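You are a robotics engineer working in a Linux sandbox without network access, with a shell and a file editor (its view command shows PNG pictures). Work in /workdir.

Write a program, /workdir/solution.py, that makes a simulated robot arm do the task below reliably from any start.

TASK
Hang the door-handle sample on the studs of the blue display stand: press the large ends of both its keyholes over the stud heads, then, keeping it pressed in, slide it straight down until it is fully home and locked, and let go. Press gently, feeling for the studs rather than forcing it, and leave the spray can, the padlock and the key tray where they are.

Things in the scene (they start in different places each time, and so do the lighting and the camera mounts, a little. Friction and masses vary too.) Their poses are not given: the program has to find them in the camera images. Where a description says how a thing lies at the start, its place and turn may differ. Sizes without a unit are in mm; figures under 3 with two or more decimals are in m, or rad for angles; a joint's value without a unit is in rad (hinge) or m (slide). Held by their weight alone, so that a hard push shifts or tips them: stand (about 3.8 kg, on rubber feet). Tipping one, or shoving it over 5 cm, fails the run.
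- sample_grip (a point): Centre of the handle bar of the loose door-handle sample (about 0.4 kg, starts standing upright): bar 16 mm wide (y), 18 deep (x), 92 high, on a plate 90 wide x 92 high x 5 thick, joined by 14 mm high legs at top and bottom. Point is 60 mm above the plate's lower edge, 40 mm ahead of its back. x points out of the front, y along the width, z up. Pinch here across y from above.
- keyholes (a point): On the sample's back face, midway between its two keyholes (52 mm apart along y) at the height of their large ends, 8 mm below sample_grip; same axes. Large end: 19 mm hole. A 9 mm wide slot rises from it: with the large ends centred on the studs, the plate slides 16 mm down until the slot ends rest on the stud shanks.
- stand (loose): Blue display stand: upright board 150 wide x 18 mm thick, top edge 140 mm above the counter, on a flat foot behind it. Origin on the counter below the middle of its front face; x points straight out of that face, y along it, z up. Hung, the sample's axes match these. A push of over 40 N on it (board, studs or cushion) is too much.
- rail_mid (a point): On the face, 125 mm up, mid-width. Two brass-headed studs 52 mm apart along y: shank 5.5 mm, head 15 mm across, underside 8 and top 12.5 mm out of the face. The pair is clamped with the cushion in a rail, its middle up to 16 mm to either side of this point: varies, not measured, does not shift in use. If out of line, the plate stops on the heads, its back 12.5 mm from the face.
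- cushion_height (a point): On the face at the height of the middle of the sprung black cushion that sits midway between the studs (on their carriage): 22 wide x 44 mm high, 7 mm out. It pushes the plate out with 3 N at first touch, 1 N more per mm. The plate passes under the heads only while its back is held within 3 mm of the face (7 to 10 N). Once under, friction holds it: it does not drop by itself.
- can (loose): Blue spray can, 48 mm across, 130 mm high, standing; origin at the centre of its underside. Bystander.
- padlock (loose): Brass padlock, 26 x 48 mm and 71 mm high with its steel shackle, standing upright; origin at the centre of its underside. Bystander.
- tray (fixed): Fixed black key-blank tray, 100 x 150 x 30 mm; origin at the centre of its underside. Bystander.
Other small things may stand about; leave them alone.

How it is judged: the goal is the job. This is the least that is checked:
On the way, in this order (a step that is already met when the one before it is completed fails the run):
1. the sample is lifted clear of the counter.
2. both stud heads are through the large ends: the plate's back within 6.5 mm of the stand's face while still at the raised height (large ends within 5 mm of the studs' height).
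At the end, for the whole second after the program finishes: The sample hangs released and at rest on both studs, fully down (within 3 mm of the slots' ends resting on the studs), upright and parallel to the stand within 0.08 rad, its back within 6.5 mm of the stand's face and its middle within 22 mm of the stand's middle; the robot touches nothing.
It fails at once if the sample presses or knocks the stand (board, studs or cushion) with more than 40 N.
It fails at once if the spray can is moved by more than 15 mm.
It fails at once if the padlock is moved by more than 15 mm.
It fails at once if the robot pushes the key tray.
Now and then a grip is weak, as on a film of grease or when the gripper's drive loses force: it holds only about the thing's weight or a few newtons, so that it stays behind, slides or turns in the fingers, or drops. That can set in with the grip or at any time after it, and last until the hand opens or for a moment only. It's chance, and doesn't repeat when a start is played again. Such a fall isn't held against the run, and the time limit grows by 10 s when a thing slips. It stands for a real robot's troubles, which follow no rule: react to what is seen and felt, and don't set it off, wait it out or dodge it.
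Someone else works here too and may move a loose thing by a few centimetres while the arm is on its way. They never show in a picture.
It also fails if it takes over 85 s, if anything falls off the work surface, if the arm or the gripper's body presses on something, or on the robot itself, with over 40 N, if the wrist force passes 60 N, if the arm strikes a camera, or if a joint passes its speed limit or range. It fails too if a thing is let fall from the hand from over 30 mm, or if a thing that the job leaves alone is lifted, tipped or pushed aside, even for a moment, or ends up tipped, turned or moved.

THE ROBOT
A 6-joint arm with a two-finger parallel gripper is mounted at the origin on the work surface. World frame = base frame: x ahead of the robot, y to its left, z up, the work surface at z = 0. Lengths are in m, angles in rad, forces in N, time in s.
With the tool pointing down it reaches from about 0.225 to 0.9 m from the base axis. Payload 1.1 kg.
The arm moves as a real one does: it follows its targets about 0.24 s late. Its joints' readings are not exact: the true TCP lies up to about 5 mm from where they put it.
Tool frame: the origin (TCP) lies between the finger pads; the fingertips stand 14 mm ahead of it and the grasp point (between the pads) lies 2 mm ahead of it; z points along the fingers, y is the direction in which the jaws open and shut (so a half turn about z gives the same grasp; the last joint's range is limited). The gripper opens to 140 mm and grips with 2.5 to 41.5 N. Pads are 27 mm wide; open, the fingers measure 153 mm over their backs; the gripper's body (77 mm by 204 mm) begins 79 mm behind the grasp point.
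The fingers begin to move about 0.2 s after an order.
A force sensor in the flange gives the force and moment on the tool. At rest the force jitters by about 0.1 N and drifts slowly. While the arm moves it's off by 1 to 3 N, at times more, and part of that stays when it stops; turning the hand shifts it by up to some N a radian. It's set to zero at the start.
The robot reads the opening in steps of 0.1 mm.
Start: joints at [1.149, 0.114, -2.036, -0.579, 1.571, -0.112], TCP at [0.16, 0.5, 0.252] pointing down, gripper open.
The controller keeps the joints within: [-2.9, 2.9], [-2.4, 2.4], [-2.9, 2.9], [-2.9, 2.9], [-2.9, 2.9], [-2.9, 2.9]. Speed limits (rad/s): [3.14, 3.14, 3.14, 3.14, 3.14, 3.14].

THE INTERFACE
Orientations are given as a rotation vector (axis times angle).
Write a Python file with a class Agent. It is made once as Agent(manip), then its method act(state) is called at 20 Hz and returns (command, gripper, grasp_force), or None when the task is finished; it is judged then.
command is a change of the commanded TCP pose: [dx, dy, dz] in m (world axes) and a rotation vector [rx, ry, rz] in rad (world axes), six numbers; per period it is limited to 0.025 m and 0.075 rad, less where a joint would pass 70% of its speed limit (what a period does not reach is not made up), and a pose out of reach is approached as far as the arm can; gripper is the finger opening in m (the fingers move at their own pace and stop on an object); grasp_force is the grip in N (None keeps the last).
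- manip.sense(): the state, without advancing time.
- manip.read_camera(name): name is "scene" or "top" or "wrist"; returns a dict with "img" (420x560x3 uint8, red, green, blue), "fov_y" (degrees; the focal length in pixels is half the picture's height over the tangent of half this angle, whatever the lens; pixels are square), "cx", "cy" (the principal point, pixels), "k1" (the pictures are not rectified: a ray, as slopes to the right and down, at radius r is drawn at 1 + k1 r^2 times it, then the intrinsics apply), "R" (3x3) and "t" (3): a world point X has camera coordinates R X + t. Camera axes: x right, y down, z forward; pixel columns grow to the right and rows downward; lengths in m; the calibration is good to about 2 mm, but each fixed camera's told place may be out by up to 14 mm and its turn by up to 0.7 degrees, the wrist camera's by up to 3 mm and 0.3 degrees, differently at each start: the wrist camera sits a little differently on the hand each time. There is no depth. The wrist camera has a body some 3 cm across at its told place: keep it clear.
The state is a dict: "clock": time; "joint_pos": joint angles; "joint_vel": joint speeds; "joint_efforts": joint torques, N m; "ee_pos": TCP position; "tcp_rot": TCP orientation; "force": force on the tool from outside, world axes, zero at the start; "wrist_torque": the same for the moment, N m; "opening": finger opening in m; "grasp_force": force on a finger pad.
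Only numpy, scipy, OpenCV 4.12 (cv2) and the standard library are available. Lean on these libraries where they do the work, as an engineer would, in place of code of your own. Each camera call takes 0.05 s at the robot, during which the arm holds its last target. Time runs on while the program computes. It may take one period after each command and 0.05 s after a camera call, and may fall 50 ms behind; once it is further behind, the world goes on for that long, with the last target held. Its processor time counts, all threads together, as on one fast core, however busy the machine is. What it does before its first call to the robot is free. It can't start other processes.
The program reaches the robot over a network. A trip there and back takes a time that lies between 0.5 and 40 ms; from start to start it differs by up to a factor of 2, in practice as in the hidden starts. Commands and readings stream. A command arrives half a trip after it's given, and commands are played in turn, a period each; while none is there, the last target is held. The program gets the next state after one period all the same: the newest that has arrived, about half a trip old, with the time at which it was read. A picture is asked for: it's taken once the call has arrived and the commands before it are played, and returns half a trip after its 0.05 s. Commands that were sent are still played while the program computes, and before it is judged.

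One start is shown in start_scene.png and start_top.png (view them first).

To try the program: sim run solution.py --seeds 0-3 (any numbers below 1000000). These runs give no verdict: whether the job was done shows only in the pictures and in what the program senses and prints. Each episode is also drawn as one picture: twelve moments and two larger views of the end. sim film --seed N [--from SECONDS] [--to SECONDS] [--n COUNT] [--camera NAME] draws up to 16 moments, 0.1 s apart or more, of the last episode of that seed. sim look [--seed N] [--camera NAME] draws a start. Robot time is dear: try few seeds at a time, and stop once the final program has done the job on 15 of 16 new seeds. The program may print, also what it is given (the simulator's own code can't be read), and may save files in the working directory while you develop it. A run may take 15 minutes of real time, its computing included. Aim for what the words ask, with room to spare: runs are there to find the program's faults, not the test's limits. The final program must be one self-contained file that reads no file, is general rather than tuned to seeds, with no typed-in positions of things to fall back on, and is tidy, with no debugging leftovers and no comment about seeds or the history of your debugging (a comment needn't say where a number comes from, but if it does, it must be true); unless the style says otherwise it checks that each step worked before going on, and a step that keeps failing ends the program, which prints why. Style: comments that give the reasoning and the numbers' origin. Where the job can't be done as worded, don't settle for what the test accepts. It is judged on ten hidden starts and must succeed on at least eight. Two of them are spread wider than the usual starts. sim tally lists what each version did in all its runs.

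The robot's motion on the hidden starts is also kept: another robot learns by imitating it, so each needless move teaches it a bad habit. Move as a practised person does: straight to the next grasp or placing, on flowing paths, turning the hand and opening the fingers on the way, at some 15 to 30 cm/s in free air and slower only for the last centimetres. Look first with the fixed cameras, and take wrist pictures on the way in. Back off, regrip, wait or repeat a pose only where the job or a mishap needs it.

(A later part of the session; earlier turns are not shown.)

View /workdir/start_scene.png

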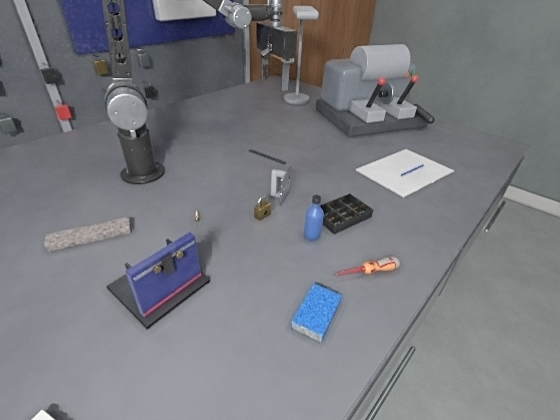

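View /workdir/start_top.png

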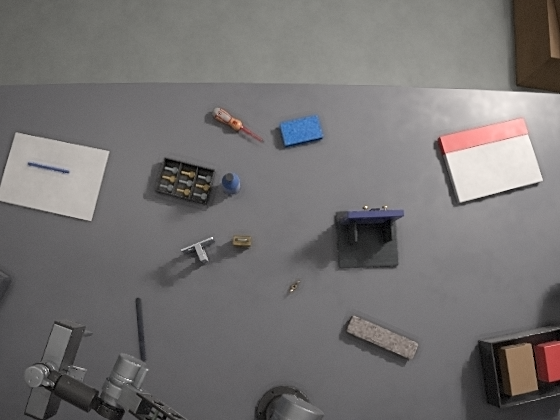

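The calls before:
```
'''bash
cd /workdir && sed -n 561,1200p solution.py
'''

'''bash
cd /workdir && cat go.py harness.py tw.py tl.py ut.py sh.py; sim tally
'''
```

```text
    def __init__(self, pose):
        self.pose, self.rail = pose, 0.0
        self.matches, self.sightings = [], []

    @property
    def known(self):
        return bool(self.matches)

    def forget(self):
        self.matches, self.sightings = [], []

    def studs(self, level):
        """The upright frame on the face midway between the studs, for a counter at `level`."""
        middle = carry(self.pose, (0, self.rail, STUD_HEIGHT))
        return frame((*middle[:2], level + STUD_HEIGHT), yaw_of(self.pose))

    def guess_from_studs(self, view, spots):
        if len(spots) < 2:
            return None
        guesses = []
        for left, right in itertools.permutations(view.on_level(spots, STUD_HEIGHT), 2):
            span = left - right
            pose = frame((left + right) / 2, np.arctan2(-span[0], span[1])) @ frame(-HEADS.mean(0))
            miss = abs(np.linalg.norm(span) - 52 * MM)
            if miss < 5 * MM and abs(wrap(yaw_of(pose) - yaw_of(self.pose))) < 0.7 and distance(pose, self.pose) < 0.12:
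                guesses.append((miss, pose))
        if not guesses:
            return None
        # Slide the board along the rail until the paint ends at its sides.
        def contrast(pose):
            index = BOARD.drawn(view, pose)[0]
            index = index[~BOARD.crosswise[index]]
            if not len(index):
                return 0
            across = [BOARD.points[index] + BOARD.bright[index] * side * MM for side in (2, -2)]
            inside, outside = sample_at(view.paint, view.project(across, pose))
            return (inside - outside).sum()

        pair = min(guesses, key=lambda g: g[0])[1]
        return max((pair @ frame((0, y * MM, 0)) for y in range(-20, 21, 2)), key=contrast)

    def refit(self, view, pose):
        """Fit the board to this picture and the last few; False if it is not there."""
        # The joint readings tilt the pictures by a few mrad, hence the small slack for tilt.
        pose, match = fit(view, BOARD, pose, [0.01, 0.01, 1.5 * MM, 0.002, 0.002, 0.1], (4, 2),
                          frame((*pose[:2, 3], 0), yaw_of(pose)), (0, 0, STUD_HEIGHT), self.matches[-5:])
        hit = hits(match, pose)
        # Either group of edges may be hidden; one that shows must fit.
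        if any(group.sum() >= 8 and hit[group].mean() < 0.5 for group in (match.crosswise, ~match.crosswise)):
            return False
        self.pose = pose
        self.matches.append(match)
        return True

    def update(self, view):
        spots = brass_spots(view)
        if self.known and not self.refit(view, self.pose):
            self.forget()  # it has been moved
        if not self.known:
            guess = self.guess_from_studs(view, spots)
            if guess is None or not self.refit(view, guess):
                return
        if len(spots):
            self.sightings.append((view, spots))
        offsets = []
        for seen_in, seen in self.sightings:
            for x, y, _ in carry(inverse(self.pose), seen_in.on_level(seen, self.pose[2, 3] + STUD_HEIGHT)):
                if abs(x - HEADS[0, 0]) < 4 * MM and 6 * MM < abs(y) < 46 * MM:
                    offsets.append(y - np.sign(y) * HEADS[0, 1])  # the rail is too short for a stud to cross the middle
        if len(offsets) < 2:
            self.forget()
        else:
            self.rail = np.median(offsets)


class Counter:
    """How much room there is at each place on the counter, from a top picture."""
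    CENTRE, HALF, STEP = np.array([0.5, 0.0]), 0.6, 5 * MM

    def __init__(self, view, sample):
        self.places, pixels = view.plan(self.CENTRE, self.HALF, self.STEP, 0.04)
        # Things have sharp outlines or colour; the counter and its shadows have neither.
        busy = (np.linalg.norm(view.gradient, axis=2) > 4.5) | (view.hsv[..., 1] > 60)
        busy = sample_at(cv2.dilate(busy.astype(np.uint8), None), pixels, cv2.INTER_NEAREST) > 0
        busy &= np.linalg.norm(self.places[..., :2] - carry(sample, (0.015, 0, 0))[:2], axis=2) > 0.065
        # The two tall things, the can and the stand, are both blue.
        blue = cv2.morphologyEx(cv2.inRange(view.hsv, (100, 70, 30), (132, 255, 255)), cv2.MORPH_OPEN, None)
        tall = sample_at(blue, view.plan(self.CENTRE, self.HALF, self.STEP, 0.09)[1], cv2.INTER_NEAREST) > 0
        self.room, self.headroom = (cv2.distanceTransform((~mask).astype(np.uint8), cv2.DIST_L2, 5) * self.STEP
                                    for mask in (busy, tall))

    def hand_clearance(self, hand):
        """The gap from the tall things (130 and 140 mm) to the parts of the hand that are that low."""
        hull = carry(hand, HAND_HULL)
        cells = np.rint((hull[hull[:, 2] < 0.148, :2] - self.CENTRE + self.HALF) / self.STEP).astype(int)
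        return self.headroom[tuple(np.clip(cells, 0, len(self.room) - 1).T)].min(initial=1.0)

    def free_place(self, near, room, headroom):
        """The place nearest `near`, in easy reach, with this much room (or as much as there is)."""
        xy = self.places[..., :2]
        radius = np.linalg.norm(xy, axis=2)
        lack = np.maximum(room - self.room, 0) + np.maximum(headroom - self.headroom, 0)
        cost = np.linalg.norm(xy - near[:2], axis=2) + 20 * lack
        cost[(radius < 0.38) | (radius > 0.7) | (xy[..., 0] < 0.25)] = np.inf
        return xy[np.unravel_index(cost.argmin(), cost.shape)]


# -------------------------------------------------------------------- motion
# A hand pose is (x, y, z, heading, pitch); the jaws always open along a level
# line. The heading is not wrapped: the last joint is at base angle - heading.

PERIOD = 0.05
CRUISE = 0.28       # m/s
ACCEL = 0.8         # m/s^2
TURN_RATE = 1.3     # rad/s; a command may turn by 1.5
WRIST_LIMIT = 2.86  # the last joint ends at 2.9
# The links, fitted to logged joint angles and TCP poses.
SHOULDER, UPPER_ARM, FOREARM, WRIST_LINK, HAND_LENGTH, ARM_OFFSET = 0.2455, 0.4368, 0.3802, 0.1538, 0.219, 0.0587

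# A route's stop is left for the next one once it is within `blend`.
Stop = namedtuple("Stop", "pose speed blend", defaults=(CRUISE, 0.0))


def base_angle(position):
    return np.arctan2(position[1], position[0]) - np.arcsin(ARM_OFFSET / np.hypot(*position[:2]))


def joint_angles(hand):
    """The six joints for a 4x4 hand frame, and the height of the fourth (the arm's lowest part)."""
    wrist = hand[:3, 3] - HAND_LENGTH * hand[:3, 2]
    base = base_angle(wrist)
    to_arm = frame(yaw=base)[:3, :3].T
    hand_x, hand_y, hand_z = (to_arm @ hand[:3, :3]).T
    link = np.array([-hand_z[2], 0, hand_z[0]]) / np.hypot(hand_z[0], hand_z[2])
    out, _, height = to_arm @ wrist - WRIST_LINK * link
    span = np.hypot(out, height - SHOULDER)
    elbow = np.arccos(np.clip((span ** 2 - UPPER_ARM ** 2 - FOREARM ** 2) / (2 * UPPER_ARM * FOREARM), -1, 1))
    shoulder = np.arctan2(out, height - SHOULDER) - np.arctan2(FOREARM * np.sin(elbow), UPPER_ARM + FOREARM * np.cos(elbow))
    return np.array([base, shoulder, -elbow, np.arctan2(link[0], link[2]) - shoulder - elbow,
                     np.arccos(-hand_z[1]), np.arctan2(-link @ hand_y, link @ hand_x)]), height


def hand_frame(pose):
    return frame(pose[:3], pose[3], pose[4]) @ TOOL_DOWN


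def hand_pose(hand):
    """The pose for a 4x4 hand frame, its heading held within the last joint's range."""
    level, base = hand @ TOOL_DOWN, base_angle(hand[:3, 3])
    heading = base + np.clip(wrap(yaw_of(level) - base), -WRIST_LIMIT, WRIST_LIMIT)
    return np.r_[hand[:3, 3], heading, pitch_of(level)]


def at_height(pose, height):
    return np.r_[pose[:2], height, pose[3:]]


class Glider:
    """Runs the commanded pose along a route, which may change at any time, with rounded corners."""
    SCALE = np.array([1, 1, 1, CRUISE / TURN_RATE, CRUISE / TURN_RATE])  # turns count as lengths

    def __init__(self, pose):
        self.pose = np.array(pose, float)
        self.sent = self.pose.copy()
        self.velocity = np.zeros(5)
        self.route = []

    def length(self, gap):
        gap = gap * self.SCALE
        return max(np.linalg.norm(gap[:3]), np.linalg.norm(gap[3:]))

    def advance(self, time):
        route, brake = self.route, 0.75 * ACCEL
        pace = self.length(self.velocity)
        while len(route) > 1 and self.length(route[0].pose - self.pose) <= max(route[0].blend, pace * time, 1e-4):
            route.pop(0)
        wanted = np.zeros(5)
        if route:
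            # The speed from which it can still slow down for every later leg.
            speed = 0.0
            for stop, after in zip(route[-2::-1], route[:0:-1]):
                speed = min(after.speed, np.sqrt(speed ** 2 + 2 * brake * self.length(after.pose - stop.pose)))
            gap = route[0].pose - self.pose
            left = self.length(gap)
            if left > 1e-4:
                speed = np.sqrt(speed ** 2 + 2 * brake * left + (brake * time / 2) ** 2) - brake * time / 2
                wanted = gap / left * min(route[0].speed, speed, left / time)
            elif pace < ACCEL * time:
                route.pop(0)
        change = wanted - self.velocity
        self.velocity += change * min(1, ACCEL * time / max(self.length(change), 1e-9))
        self.pose += self.velocity * time

    def command(self, elapsed):
        """The next command. Time lost to a picture is made up, so the pace stays even."""
        for _ in range(2):
            self.advance(np.clip(elapsed, PERIOD, 2.2 * PERIOD) / 2)
        gap = self.pose - self.sent
        # What the controller clips is lost, so stay inside its limits and send the rest later.
        joints = abs(wrap(joint_angles(hand_frame(self.pose))[0] - joint_angles(hand_frame(self.sent))[0])).max()
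        excess = max(1, np.linalg.norm(gap[:3]) / 0.021, np.linalg.norm(gap[3:]) / 0.072, joints / 0.095)
        before, self.sent = self.sent, self.sent + gap / excess
        turn = hand_frame(self.sent)[:3, :3] @ hand_frame(before)[:3, :3].T
        return np.r_[self.sent[:3] - before[:3], Rotation.from_matrix(turn).as_rotvec()]


# ------------------------------------------------------------------- the job

GRIP_FORCE = 41.5  # the most there is: the pads hold the push and the weight's moment by friction alone
READY = 44 * MM    # 14 mm either side of the bar, and narrow enough to pass close neighbours
WIDE = 140 * MM
HOVER = 0.19       # the fingertips pass over the can and the stand
CARRY = 0.225      # so does the held sample, which hangs 62 mm below the TCP
STANDOFF = 23 * MM


class Failed(Exception):
    """The job cannot go on."""


class Mishap(Exception):
    """A step went wrong in a way that a new grip can mend."""


class Agent:
    """The job is a generator that yields once per period; act() moves the arm for it."""

    def __init__(self, manip):
        self.manip = manip
        self.script = self.run()
        self.opening = READY
        self.last_command = self.last_picture = 0.0
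        self.heads_through = False
        self.held = self.gripped = None  # the sample in the hand's frame: now, and when it was taken

    def act(self, state):
        self.state = state
        try:
            next(self.script)
        except StopIteration:
            return None
        except Failed as reason:
            print("Stopping:", reason)
            return None
        elapsed, self.last_command = self.clock - self.last_command, self.clock
        return self.arm.command(elapsed), self.opening, GRIP_FORCE

    def note(self, *a):
        pass

    def run(self):
        self.survey()
        for _ in range(5):
            try:
                if self.sample[2, 3] < 0.03:
                    yield from self.pick()
                    yield from self.bring()
                else:
                    yield from self.take_from_studs()
                yield from self.hang()
                yield from self.release()
                return
            except Mishap as mishap:
                print(f"{self.clock:.1f} s: {mishap}")
            yield from self.recover()
            if self.is_home(self.sample):
                return
        raise Failed("five grips in a row went wrong")

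    # ---- helpers

    @property
    def clock(self):
        return self.state["clock"]

    @property
    def hand(self):
        return nudge(np.r_[self.state["ee_pos"], self.state["tcp_rot"]])

    @property
    def holding(self):
        return self.opening == 0 and self.state["opening"] > 12 * MM

    def check_grip(self):
        if not self.holding:
            raise Mishap("the sample has left the fingers")

    def wait(self, seconds):
        for _ in range(round(seconds / PERIOD)):
            yield

    def move(self, *stops):
        self.arm.route = list(stops)
        while self.arm.route:
            yield

    def wrist_view(self):
        view = View(self.manip.read_camera("wrist"))
        view.hand = inverse(view.to_camera) @ self.told_mount
        view.to_camera = self.mount @ inverse(view.hand)
        view.hide(hand_solids(self.state["opening"]), view.hand, 2)
        self.last_picture = self.clock
        return view

    def in_sight(self, points, pose):
        """Whether the points are in the wrist picture and above the gripper's body in it."""
        local = carry(self.mount @ inverse(self.hand) @ pose, points)
        right, down = (local[:, :2] / np.maximum(local[:, 2:], MM)).T
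        return bool(((abs(right) < 0.83) & (down > -0.6) & (down < 0.36)).all())

    def close(self):
        """Shut the fingers on the bar."""
        for _ in range(3):
            self.opening = 0.0
            yield from self.wait(0.3)
            deadline = self.clock + 0.6
            while self.state["grasp_force"] < GRIP_FORCE / 2 and self.clock < deadline:
                yield
            self.note("closed", self.state["opening"], self.state["grasp_force"])
            if not 14 * MM < self.state["opening"] < 24 * MM:
                raise Mishap("the fingers missed the bar")
            # A square grip reads 15.8 mm. A bar that the last joint could not
            # line up with may jam askew; a second bite turns it the rest.
            if self.state["opening"] < 16.6 * MM and self.state["grasp_force"] >= GRIP_FORCE / 2:
                return
            self.opening = 26 * MM
            yield from self.wait(0.3)
        raise Mishap("the grip will not come square and firm")

    def note_grip(self):
        """The jaws centre and square the bar; the rest of its place follows from where it stood."""
        bar = carry(inverse(self.hand) @ self.sample, GRIP_POINT)
        self.held = self.gripped = frame((bar[0], 0, bar[2])) @ TOOL_DOWN @ frame(-GRIP_POINT)

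    # ---- finding and taking the sample

    def survey(self):
        joints = self.state["joint_pos"]
        self.arm = Glider([*self.state["ee_pos"], joints[0] - joints[5], 0])
        top, wrist = View(self.manip.read_camera("top")), View(self.manip.read_camera("wrist"))

        # The wrist camera may sit 3 mm from its told place; the pads in its picture show where.
< truncated lines 343-354 >
...each = np.hypot(*self.state["ee_pos"][:2]) / MM
        top.hide([box((-100, reach + 60), (-60, 130), (0, 600))], frame(yaw=joints[0]), 0)
        top.hide([box((-60, 60), (-110, 110), (-300, 14))], self.hand, 0)
        self.guesses = search_upright(top, (0.5, 0.1), 0.45)
        if not self.guesses:
            raise Failed("the top camera does not show the sample")
        self.sample = self.guesses.pop(0)
        self.counter = Counter(top, self.sample)
        self.note("top", self.sample, stand)

    def grasp_pose(self):
        hand = self.sample @ frame(GRIP_POINT + [0, 0, 2 * MM]) @ TOOL_DOWN  # the grasp point is 2 mm past the TCP
        # The body then clears the can by 9 mm, but not the stand: near that, grip higher.
        board = carry(inverse(hand) @ self.stand.pose, [(0, y, 0.14) for y in np.linspace(-0.075, 0.075, 7)])
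        if (abs(board[:, :2]) < [0.039 + 0.045, 0.102 + 0.045]).all(1).any():
            hand[2, 3] += 9 * MM
        return hand_pose(hand)

    def track_sample(self, tracking):
        """Update the standing sample's pose from a wrist picture; False if it does not show."""
        view = self.wrist_view()
        pose = fit_upright(view, self.sample) if tracking else None
        # The top camera can be 3 cm out, and someone may have moved the sample as far again.
        for yaw in (yaw_of(self.sample), None):
            if pose is None:
                yield
                pose = find_upright(view, self.sample[:2, 3], 0.08, yaw)
        self.last_picture = self.clock
        self.note("sample", pose, self.state["ee_pos"] / MM)
        if pose is not None:
            self.sample = pose
        return pose is not None

    def pick(self):
        """Come over the sample, correcting by wrist pictures, go down and grip."""
        arm, outline = self.arm, np.array([[0, 45, 92], [0, -45, 92], [49, 0, 92]]) * MM
        self.opening = READY
        tracking = confirmed = descending = False
        blind = 0
        deadline = self.clock + 15
        while True:
            grasp = self.grasp_pose()
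            hover = at_height(grasp, HOVER)
            descending = tracking and (descending or arm.length(hover - arm.pose) < 0.04)
            # The fingers go below the sample's top only once it has been seen from right above.
            if descending:
                arm.route = [Stop(grasp if confirmed else at_height(grasp, 0.125), 0.18)]
            else:
                arm.route = [Stop(hover, blend=0.04), Stop(at_height(grasp, 0.125), 0.18)] if tracking else [Stop(hover)]
            position = self.state["ee_pos"]
            if confirmed and position[2] < grasp[2] + 0.012:
                break  # the fingers start late enough for the arm to arrive
            above = arm.length(hover - arm.pose) < 0.04 or descending
            near = above and np.linalg.norm(position[:2] - grasp[:2]) < 0.04
            due = self.clock - self.last_picture > (0.22 if near else 0.45)
            if due and position[2] > 0.115 and self.in_sight(outline, self.sample):
                before = self.sample
                tracking = yield from self.track_sample(tracking)
                if not tracking or distance(before, self.sample) > 8 * MM:
                    confirmed = False
                    descending = descending and tracking and position[2] > 0.15
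                else:
                    confirmed = confirmed or near
                blind = blind + 1 if near and not tracking else 0
            if blind > 4 and self.guesses:
                self.sample, blind = self.guesses.pop(0), 0
            elif blind > 4 or self.clock > deadline:
                raise Mishap("the sample is not where it was seen")
            yield
        self.guesses = []
        yield from self.close()
        self.note_grip()
        self.level = self.sample[2, 3]

    # ---- taking it to the stand

    @property
    def studs(self):
        # The sample and the stand share the counter, and that fixes the height
        # between them better than the camera does.
        return self.stand.studs(self.level)

    def hang_pose(self, offset):
        """The hand pose that holds the sample upright, its keyholes at this offset from the studs' feet."""
        return hand_pose(self.studs @ frame(offset - KEYHOLES) @ inverse(self.held))

    def keyhole_offset(self):
        return carry(inverse(self.studs) @ self.hand @ self.held, KEYHOLES)

    def track_held(self, view):
        """Follow the sample in the fingers; False if it does not show where it should."""
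        held = fit_held(view, self.held, self.gripped)
        if held.share < 0.8:
            again = search_held(view, self.gripped, np.arange(-0.16, 0.03, 0.02), [0], 1)
            held = again if again.share > held.share else held
        self.note("held", held.share, inverse(self.gripped @ frame(PAD_MIDDLE)) @ held.pose @ frame(PAD_MIDDLE))
        # Its weight may turn it a few degrees at lift-off, which the hand's pitch makes up for.
        # A plate that mirrors the counter still gets more than half of its points.
        slip = inverse(self.gripped) @ held.pose
        moved = abs(pitch_of(slip)) > 0.17 or np.linalg.norm(carry(slip, PAD_MIDDLE) - PAD_MIDDLE) > 4 * MM
        if held.share < 0.45 or (moved and held.share > 0.6):
            raise Mishap("the sample has slipped in the fingers")
        if held.share > 0.7:
            self.held = held.pose
        return held.share > 0.7

    def bring(self):
        """Lift, fly along the stand's face with the studs in view, and come down in front of them."""
        arm, stand = self.arm, self.stand
        lift = at_height(arm.pose, CARRY)
        out, aside, _ = self.keyhole_offset()
        side = np.sign(aside)
        if 0 < out < 0.045 and abs(aside) < 0.12:
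            # It stands under the studs, where it fell: draw it out before lifting.
            lift[:3] += self.studs[:3, 0] * (0.055 - out)
            yield from self.move(Stop(at_height(lift, arm.pose[2] + 0.012), 0.1))
        stand.forget()
        self.last_picture = self.clock
        leg = unseen = blind = 0
        aside = side * 0.115  # the fingers hide the studs from less than about 8 cm to the side
        deadline = self.clock + 20
        while True:
            self.check_grip()
            lookout = self.hang_pose((0.03, aside, 0.09))
            stops = [Stop(lift, blend=0.04), Stop(lookout, blend=0.04),
                     Stop(self.hang_pose((0.03, 0, 0.085)), 0.22, 0.03), Stop(self.hang_pose((STANDOFF, 0, 0)), 0.2)]
            if not stand.known:
                if leg > 1:
                    leg, lift = 0, at_height(arm.pose, CARRY)
                    stops[0] = Stop(lift, blend=0.02)
                del stops[2:]
            arm.route = stops[leg:]
            yield
            leg = len(stops) - max(len(arm.route), 1)
            offset = self.keyhole_offset()
            arrived = leg == 3 and not arm.route and abs(offset[2]) < 5 * MM
            near = leg > 1 or (leg == 1 and self.in_sight(carry(self.studs, HEADS - [0, 0, STUD_HEIGHT]), np.eye(4))
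                               and arm.length(lookout - arm.pose) < 0.13)
            waiting = leg == 1 and not stand.known and arm.length(lookout - arm.pose) < 0.01
            if arrived or self.clock - self.last_picture > (0.24 if leg > 0 and leg < 3 and near else 0.45):
                view = self.wrist_view()
                seen = self.track_held(view)
                unseen += arrived and not seen
                if near or waiting:
                    yield
                    view.hide(SAMPLE_SOLIDS, view.hand @ self.held, 2)
                    stand.update(view)
                    if waiting and not stand.known:
                        blind += 1
                        aside = side * (0.15, 0.19, 0.09)[blind // 2 % 3]
                    self.note("stand", stand.known, stand.pose, stand.rail / MM, self.keyhole_offset() / MM)
                if arrived and seen and stand.known:
                    return
            if unseen > 2:
                raise Mishap("the sample has shifted out of place in the fingers")
            if blind > 8 or self.clock > deadline:
                yield from self.set_down()
                raise Failed("the wrist camera cannot find the studs")

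    # ---- hanging it

    def steer(self, step):
        """Shift the commanded pose by a step in the studs' frame."""
        self.aim += step
        self.arm.pose[:3] += self.studs[:3, :3] @ step

    def load(self):
        """The force on the hand since it was last free, in the studs' frame: x pushes back, z holds up."""
        return (self.state["force"] - self.unloaded) @ self.studs[:3, :3]

    def hang(self):
        self.arm.route = []
        self.aim = self.keyhole_offset()  # where the command would put the keyholes in free air
        self.unloaded = self.state["force"]
        for push in (8.0, 9.5, 11.0):
            depth = yield from self.press(push)
            if not self.heads_through and not head_shows(self.wrist_view(), self.studs):
                raise Mishap("the heads have not come through the plate")
            self.heads_through = True
            if (yield from self.slide(depth, push + 1.5)):
                return
            # It has caught on the heads' rims: rise to the large ends again and press harder.
            for _ in range(40):
                if self.keyhole_offset()[2] < -3 * MM or self.load()[2] > 3:
                    self.steer(np.array([0, 0, 0.012 * PERIOD]))
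                    yield
        raise Mishap("the plate will not slide down the slots")

    def press(self, push):
        """Feed the plate over the heads until the cushion pushes back with `push`; returns its depth.

        The arm gives by about 3 N per mm, so the command may lead the plate by
        only a few mm: that caps the force however late a touch is felt.
        """
        readings, depths, searches = [], [], 0
        while True:
            self.check_grip()
            offset, step = self.keyhole_offset(), np.zeros(3)
            depth = offset[0]
            depths.append(depth)
            if depth > HEAD_TOPS + 4 * MM:
                readings.append(self.state["force"])
                self.unloaded = np.mean(readings[-6:], 0)
            force = self.load()[0]
            stalled = len(depths) > 10 and depths[-7] - depth < 0.3 * MM
            # 8 N is the cushion 2 mm from the face, and the lag adds 2 N. The
            # stand can start to slide at 11 N, so the depth has a limit too.
            if (depth < 6 * MM and (force > push or stalled)) or depth < -2.5 * MM:
                if force < 4:
                    raise Mishap("the plate meets no cushion")
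                return depth
            if stalled or force > (6 if depth > 9.5 * MM else 11):
                if searches == 2 or depth > HEAD_TOPS + 5 * MM:
                    raise Mishap("the plate stops short of the stand's face")
                yield from self.feel_for_holes()
                depths, searches = [], searches + 1
                continue
            if depth > HEAD_TOPS + MM and len(depths) > 2:
                step[1:] = -0.12 * offset[1:]  # the arm settles up to 1 mm off its command
            if self.aim[0] > HEAD_TOPS + 2 * MM:
                speed, lead = 0.03, 10 * MM
            else:
                speed, lead = 0.015, (4 * MM if depth > 10 * MM else 7 * MM)
            step[0] = np.clip(depth - lead - self.aim[0], -speed * PERIOD, 0)
            self.steer(step)
            self.note("press", offset / MM, self.aim / MM, self.load())
            yield

    def feel_for_holes(self):
        """The plate rests on the heads: spiral outwards under a light push until it drops in."""
        self.note("spiral")
        rest = self.keyhole_offset()[0]
        self.steer(np.array([rest - 1.5 * MM - self.aim[0], 0, 0]))
        centre, angle = self.aim[1:].copy(), 0.0
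        # The holes are 2 mm wider all round than the heads, so turns 2.5 mm apart cannot miss.
        while (radius := 1.5 * MM + 2.5 * MM * angle / (2 * np.pi)) < 8 * MM:
            self.check_grip()
            offset = self.keyhole_offset()
            self.note("feel", offset / MM, self.aim / MM, self.load())
            if offset[0] < rest - 2 * MM:
                # Take back what the command has run ahead, and put the studs where they were felt.
                commanded = carry(inverse(self.studs) @ hand_frame(self.arm.pose) @ self.held, KEYHOLES)
                self.steer(np.r_[0, offset[1:] - commanded[1:]])
                self.stand.rail += offset[1]
                self.level += offset[2]
                return
            angle += 0.011 * PERIOD / radius
            goal = centre + radius * np.array([np.sin(angle), np.cos(angle)])
            self.steer(np.r_[np.clip((self.load()[0] - 4) * 0.05 * MM, -0.2 * MM, 0.2 * MM),
                             np.clip(goal - self.aim[1:], -0.8 * MM, 0.8 * MM)])
            yield
        raise Mishap("the keyholes do not find the studs")

    def slide(self, depth, push):
        """Slide down, keeping up the push, until the slots' ends are felt; False if it sticks before."""
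        self.aim[2] = self.keyhole_offset()[2]
        heights = []
        while True:
            self.check_grip()
            offset, load = self.keyhole_offset(), self.load()
            heights.append(offset[2])
            # Sliding takes 5 to 8 N off the hand; the slots' ends take more and stop it.
            stalled = len(heights) > 10 and heights[-4] - heights[-1] < 0.6 * MM
            if offset[2] < -SLOT + 3 * MM and (load[2] > 13 or (stalled and load[2] > 10)):
                self.note("home", offset / MM, load)
                return True
            if offset[2] < -SLOT - 8 * MM:
                raise Mishap("the fingers slide down the bar")
            if (stalled and load[2] > 16) or len(heights) > 120:
                return False
            # The plate trails the command by about 10 mm, so it meets the ends at the low speed.
            speed = 0.03 if self.aim[2] > -SLOT - 2 * MM else 0.012
            step = np.array([np.clip((load[0] - push) * 0.03 * MM, -0.15 * MM, 0.3 * MM),
                             -0.1 * offset[1],
                             -speed * PERIOD * np.clip((20 - load[2]) / 8, 0, 1)])
            if offset[0] < depth - 4 * MM:
                step[0] = max(step[0], 0)  # any deeper would be the stand giving way
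            self.steer(step)
            self.note("slide", offset / MM, self.aim / MM, load)
            yield

    def is_home(self, pose):
        """The picture gives the hung sample's height to about 3 mm."""
        return pose[2, 3] > 0.03 and carry(inverse(self.studs) @ pose, KEYHOLES)[2] < -SLOT + 5 * MM

    def hung_pose(self, view):
        """The sample's pose if the picture shows it on the studs, at any height; else None."""
```

```text
import sys,subprocess,re,os,pickle
seeds=sys.argv[1]; skip=sys.argv[2] if len(sys.argv)>2 else r'press \[|slide \[|feel \['; extra=open(sys.argv[3]).read() if len(sys.argv)>3 else ''
open('dev.py','w').write(open('solution.py').read()+open('harness.py').read()+extra)
t=subprocess.run(['sim','run','dev.py','--seeds',seeds],capture_output=True,text=True); t=t.stdout+t.stderr
for blk in re.split(r'(?m)^(?=seed \d+:)',t):
    print(blk.rstrip())
    m=re.search(r'seed (\d+):.*?ID (\w+)',blk,re.S)
    if m:
        k=0
        while os.path.exists(f'data/run{m[1]}_{k}.pkl'): k+=1
        f=f'data/run{m[1]}_{k}.pkl'; os.rename(f'data/r_{m[2]}.pkl',f); print('   ',f)
        for l in pickle.load(open(f,'rb'))['notes']:
            if not re.search(skip,l): print('     ',l)

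import warnings; warnings.filterwarnings('ignore','Gimbal')
import pickle, hashlib, time, traceback
np.set_printoptions(precision=2,suppress=True,linewidth=200)
class _Tap:
    def __init__(s,m,a): s.m=m; s.a=a; s.pics=[]
    def sense(s): return s.m.sense()
    def read_camera(s,n):
        p=s.m.read_camera(n); a=s.a
        s.pics.append(dict(p,name=n,st=a.state,phase=a.phase,held=getattr(a,'held',None),stand=a.stand.pose.copy() if hasattr(a,'stand') else None,sample=np.copy(getattr(a,'sample',0)),mount=getattr(a,'mount',None))); return p
_Base=Agent
def _pp(x):
    if isinstance(x,np.ndarray) and x.shape==(4,4): return np.r_[x[:3,3]*1e3,np.degrees(Rotation.from_matrix(x[:3,:3]).as_euler('ZYX'))]
    return round(float(x),4) if isinstance(x,(float,np.floating)) else x
class Agent(_Base):
    def __init__(s,m):
        s.tap=_Tap(m,s); s.log=[]; s.notes=[]; s.phase=''; _Base.__init__(s,s.tap)
    def note(s,*a):
        line=' '.join(str(_pp(x)) for x in (s.state['clock'],*a)); s.notes.append(line)
    def act(s,st):
        t=time.process_time()
        try: r=_Base.act(s,st)
        except Exception: print(traceback.format_exc()); r=None
        g=s.script; names=[]
        while g is not None and getattr(g,'gi_frame',None): names.append(g.__name__); g=g.gi_yieldfrom
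        ph='/'.join(n for n in names[1:] if n not in('wait','track_sample','move','close'))
        if ph!=s.phase: s.note('>>',ph)
        s.phase=ph
        s.log.append(dict(st,cmd=s.arm.pose.copy() if hasattr(s,'arm') else None,phase=ph,cpu=time.process_time()-t))
        if 'tweak' in globals() and r is not None: r=tweak(s,r)
        if r is None or st['clock']>84:
            h=hashlib.md5(str(st).encode()).hexdigest()[:8]; print('ID',h)
            pickle.dump(dict(log=s.log,pics=s.tap.pics[:40]+s.tap.pics[40:][-40:],notes=s.notes),open(f'/workdir/data/r_{h}.pkl','wb')); r=None
        return r
import os
WEAK=eval(open('/workdir/weak.txt').read())  # phase, delay, duration, force
def tweak(s,r):
    ph,delay,dur,f=WEAK
    if not hasattr(s,'t0') and s.phase.startswith(ph): s.t0=s.clock+delay
    if hasattr(s,'t0') and not hasattr(s,'over') and s.clock>=s.t0:
        if s.clock>s.t0+dur or r[1]>0: s.over=1
        else: return r[0],r[1],f
    return r
from ut import load
from solution import *
np.set_printoptions(precision=2,suppress=True,linewidth=200)
def pp(T): return None if T is None else np.r_[T[:3,3]*1e3,np.degrees(Rotation.from_matrix(T[:3,:3]).as_euler('ZYX'))]
def views(run,pred):
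    d=load(run); P=d['pics']; w=P[1]; hand0=nudge(np.r_[w['st']['ee_pos'],w['st']['tcp_rot']]); told=View(w).to_camera@hand0
    out=[]
    for p in P[2:]:
        if p['name']=='wrist' and pred(p):
            v=View(p); v.hand=inverse(v.to_camera)@told; v.to_camera=p['mount']@inverse(v.hand)
            v.hide(hand_solids(p['st']['opening']),v.hand,2); v.p=p; v.t=p['st']['clock']; out.append(v)
    return out
def draw(v,sh,pose,k=4,ctr=None,w=130,h=125):
    c=v.project(sh.points,pose) if pose is not None else np.zeros((0,2)); x0,y0=(np.clip(c.mean(0) if ctr is None else ctr,[w/2,h/2],[560-w/2,420-h/2])-[w/2,h/2]).astype(int)
    im=v.image[...,::-1].copy(); im[v.clear==0,2]//=2
    im=cv2.resize(im[y0:y0+h,x0:x0+w],None,fx=k,fy=k,interpolation=cv2.INTER_CUBIC)
    if pose is not None:
        m=match_edges(v,sh,pose,2)
        for q in v.project(m.points,pose): cv2.circle(im,tuple((((q-[x0,y0]+.5)*k-.5)).round().astype(int)),1,(0,0,255),-1)
        for q in m.pixels[m.weights>0]: cv2.circle(im,tuple((((q-[x0,y0]+.5)*k-.5)).round().astype(int)),1,(0,255,0),-1)
    cv2.putText(im,f'{v.t:.2f}',(3,15),0,.5,(0,255,255))
    return im
def sheet(I,n,f='m1.png'):
    I=list(I)+[I[0]*0]*(-len(I)%n); cv2.imwrite(f,np.vstack([np.hstack(I[k:k+n]) for k in range(0,len(I),n)]))
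import numpy as np, pickle, cv2
from scipy.spatial.transform import Rotation as Rot
def load(n): return pickle.load(open(f'/workdir/data/{n}.pkl','rb'))
def proj(c,X):
    P=np.asarray(X,float)@np.array(c['R']).T+c['t']; s=P[...,:2]/P[...,2:]
    s=s*(1+c['k1']*(s**2).sum(-1,keepdims=True)); f=210/np.tan(np.radians(c['fov_y'])/2)
    return s*f+[c['cx'],c['cy']]
def back(c,uv,z):
    f=210/np.tan(np.radians(c['fov_y'])/2); d=(np.array(uv,float)-[c['cx'],c['cy']])/f; s=d.copy()
    for _ in range(8): s=d/(1+c['k1']*(s**2).sum())
    R=np.array(c['R']); r=R.T@[*s,1]; o=-R.T@c['t']; return o+r*(z-o[2])/r[2]
import sys; from ut import *
d=load(sys.argv[1]); P=d['pics']; a,b=(float(x) for x in sys.argv[2:4]); I=[]
for p in P:
    if a<=p['st']['clock']<=b:
        im=p['img'][...,::-1].copy() if len(sys.argv)>4 else cv2.resize(p['img'][150:360,160:440,::-1],None,fx=1.7,fy=1.7,interpolation=cv2.INTER_CUBIC)
        cv2.putText(im,f"{p['st']['clock']:.2f} {p['phase']}",(3,15),0,.5,(0,255,255)); I.append(im)
I=I[:16]; n=4 if len(sys.argv)<=4 else 3; I+=[I[0]*0]*(-len(I)%n); cv2.imwrite('m1.png',np.vstack([np.hstack(I[k:k+n]) for k in range(0,len(I),n)]))
version 1, grab.py: 2 runs, on seeds 0-1; peak wrist force 0 N, highest fall 0 mm, largest shift of a thing to be left alone 0 mm
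version 2, grab.py: 24 runs, on seeds 0-23; peak wrist force 0 N, highest fall 0 mm, largest shift of a thing to be left alone 0 mm
version 3, ex1.py: 1 runs, on seeds 4; peak wrist force 1 N, highest fall 0 mm, largest shift of a thing to be left alone 0 mm
version 4, ex2.py: 1 runs, on seeds 4; peak wrist force 14 N, highest fall 0 mm, largest shift of a thing to be left alone 0 mm
version 5, dev.py: 1 runs, on seeds 4; peak wrist force 17 N, highest fall 0 mm, largest shift of a thing to be left alone 0 mm
version 6, dev.py: 8 runs, on seeds 0-3,5-8; peak wrist force 43 N, highest fall 1 mm, largest shift of a thing to be left alone 2 mm
version 7, dev.py: 3 runs, on seeds 2,6,8; peak wrist force 18 N, highest fall 0 mm, largest shift of a thing to be left alone 0 mm
version 8, dev.py: 2 runs, on seeds 5,7; peak wrist force 44 N, highest fall 19 mm, largest shift of a thing to be left alone 0 mm
version 9, dev.py: 4 runs, on seeds 9-12; peak wrist force 18 N, highest fall 0 mm, largest shift of a thing to be left alone 0 mm
The program as it stands hasn't run.
```

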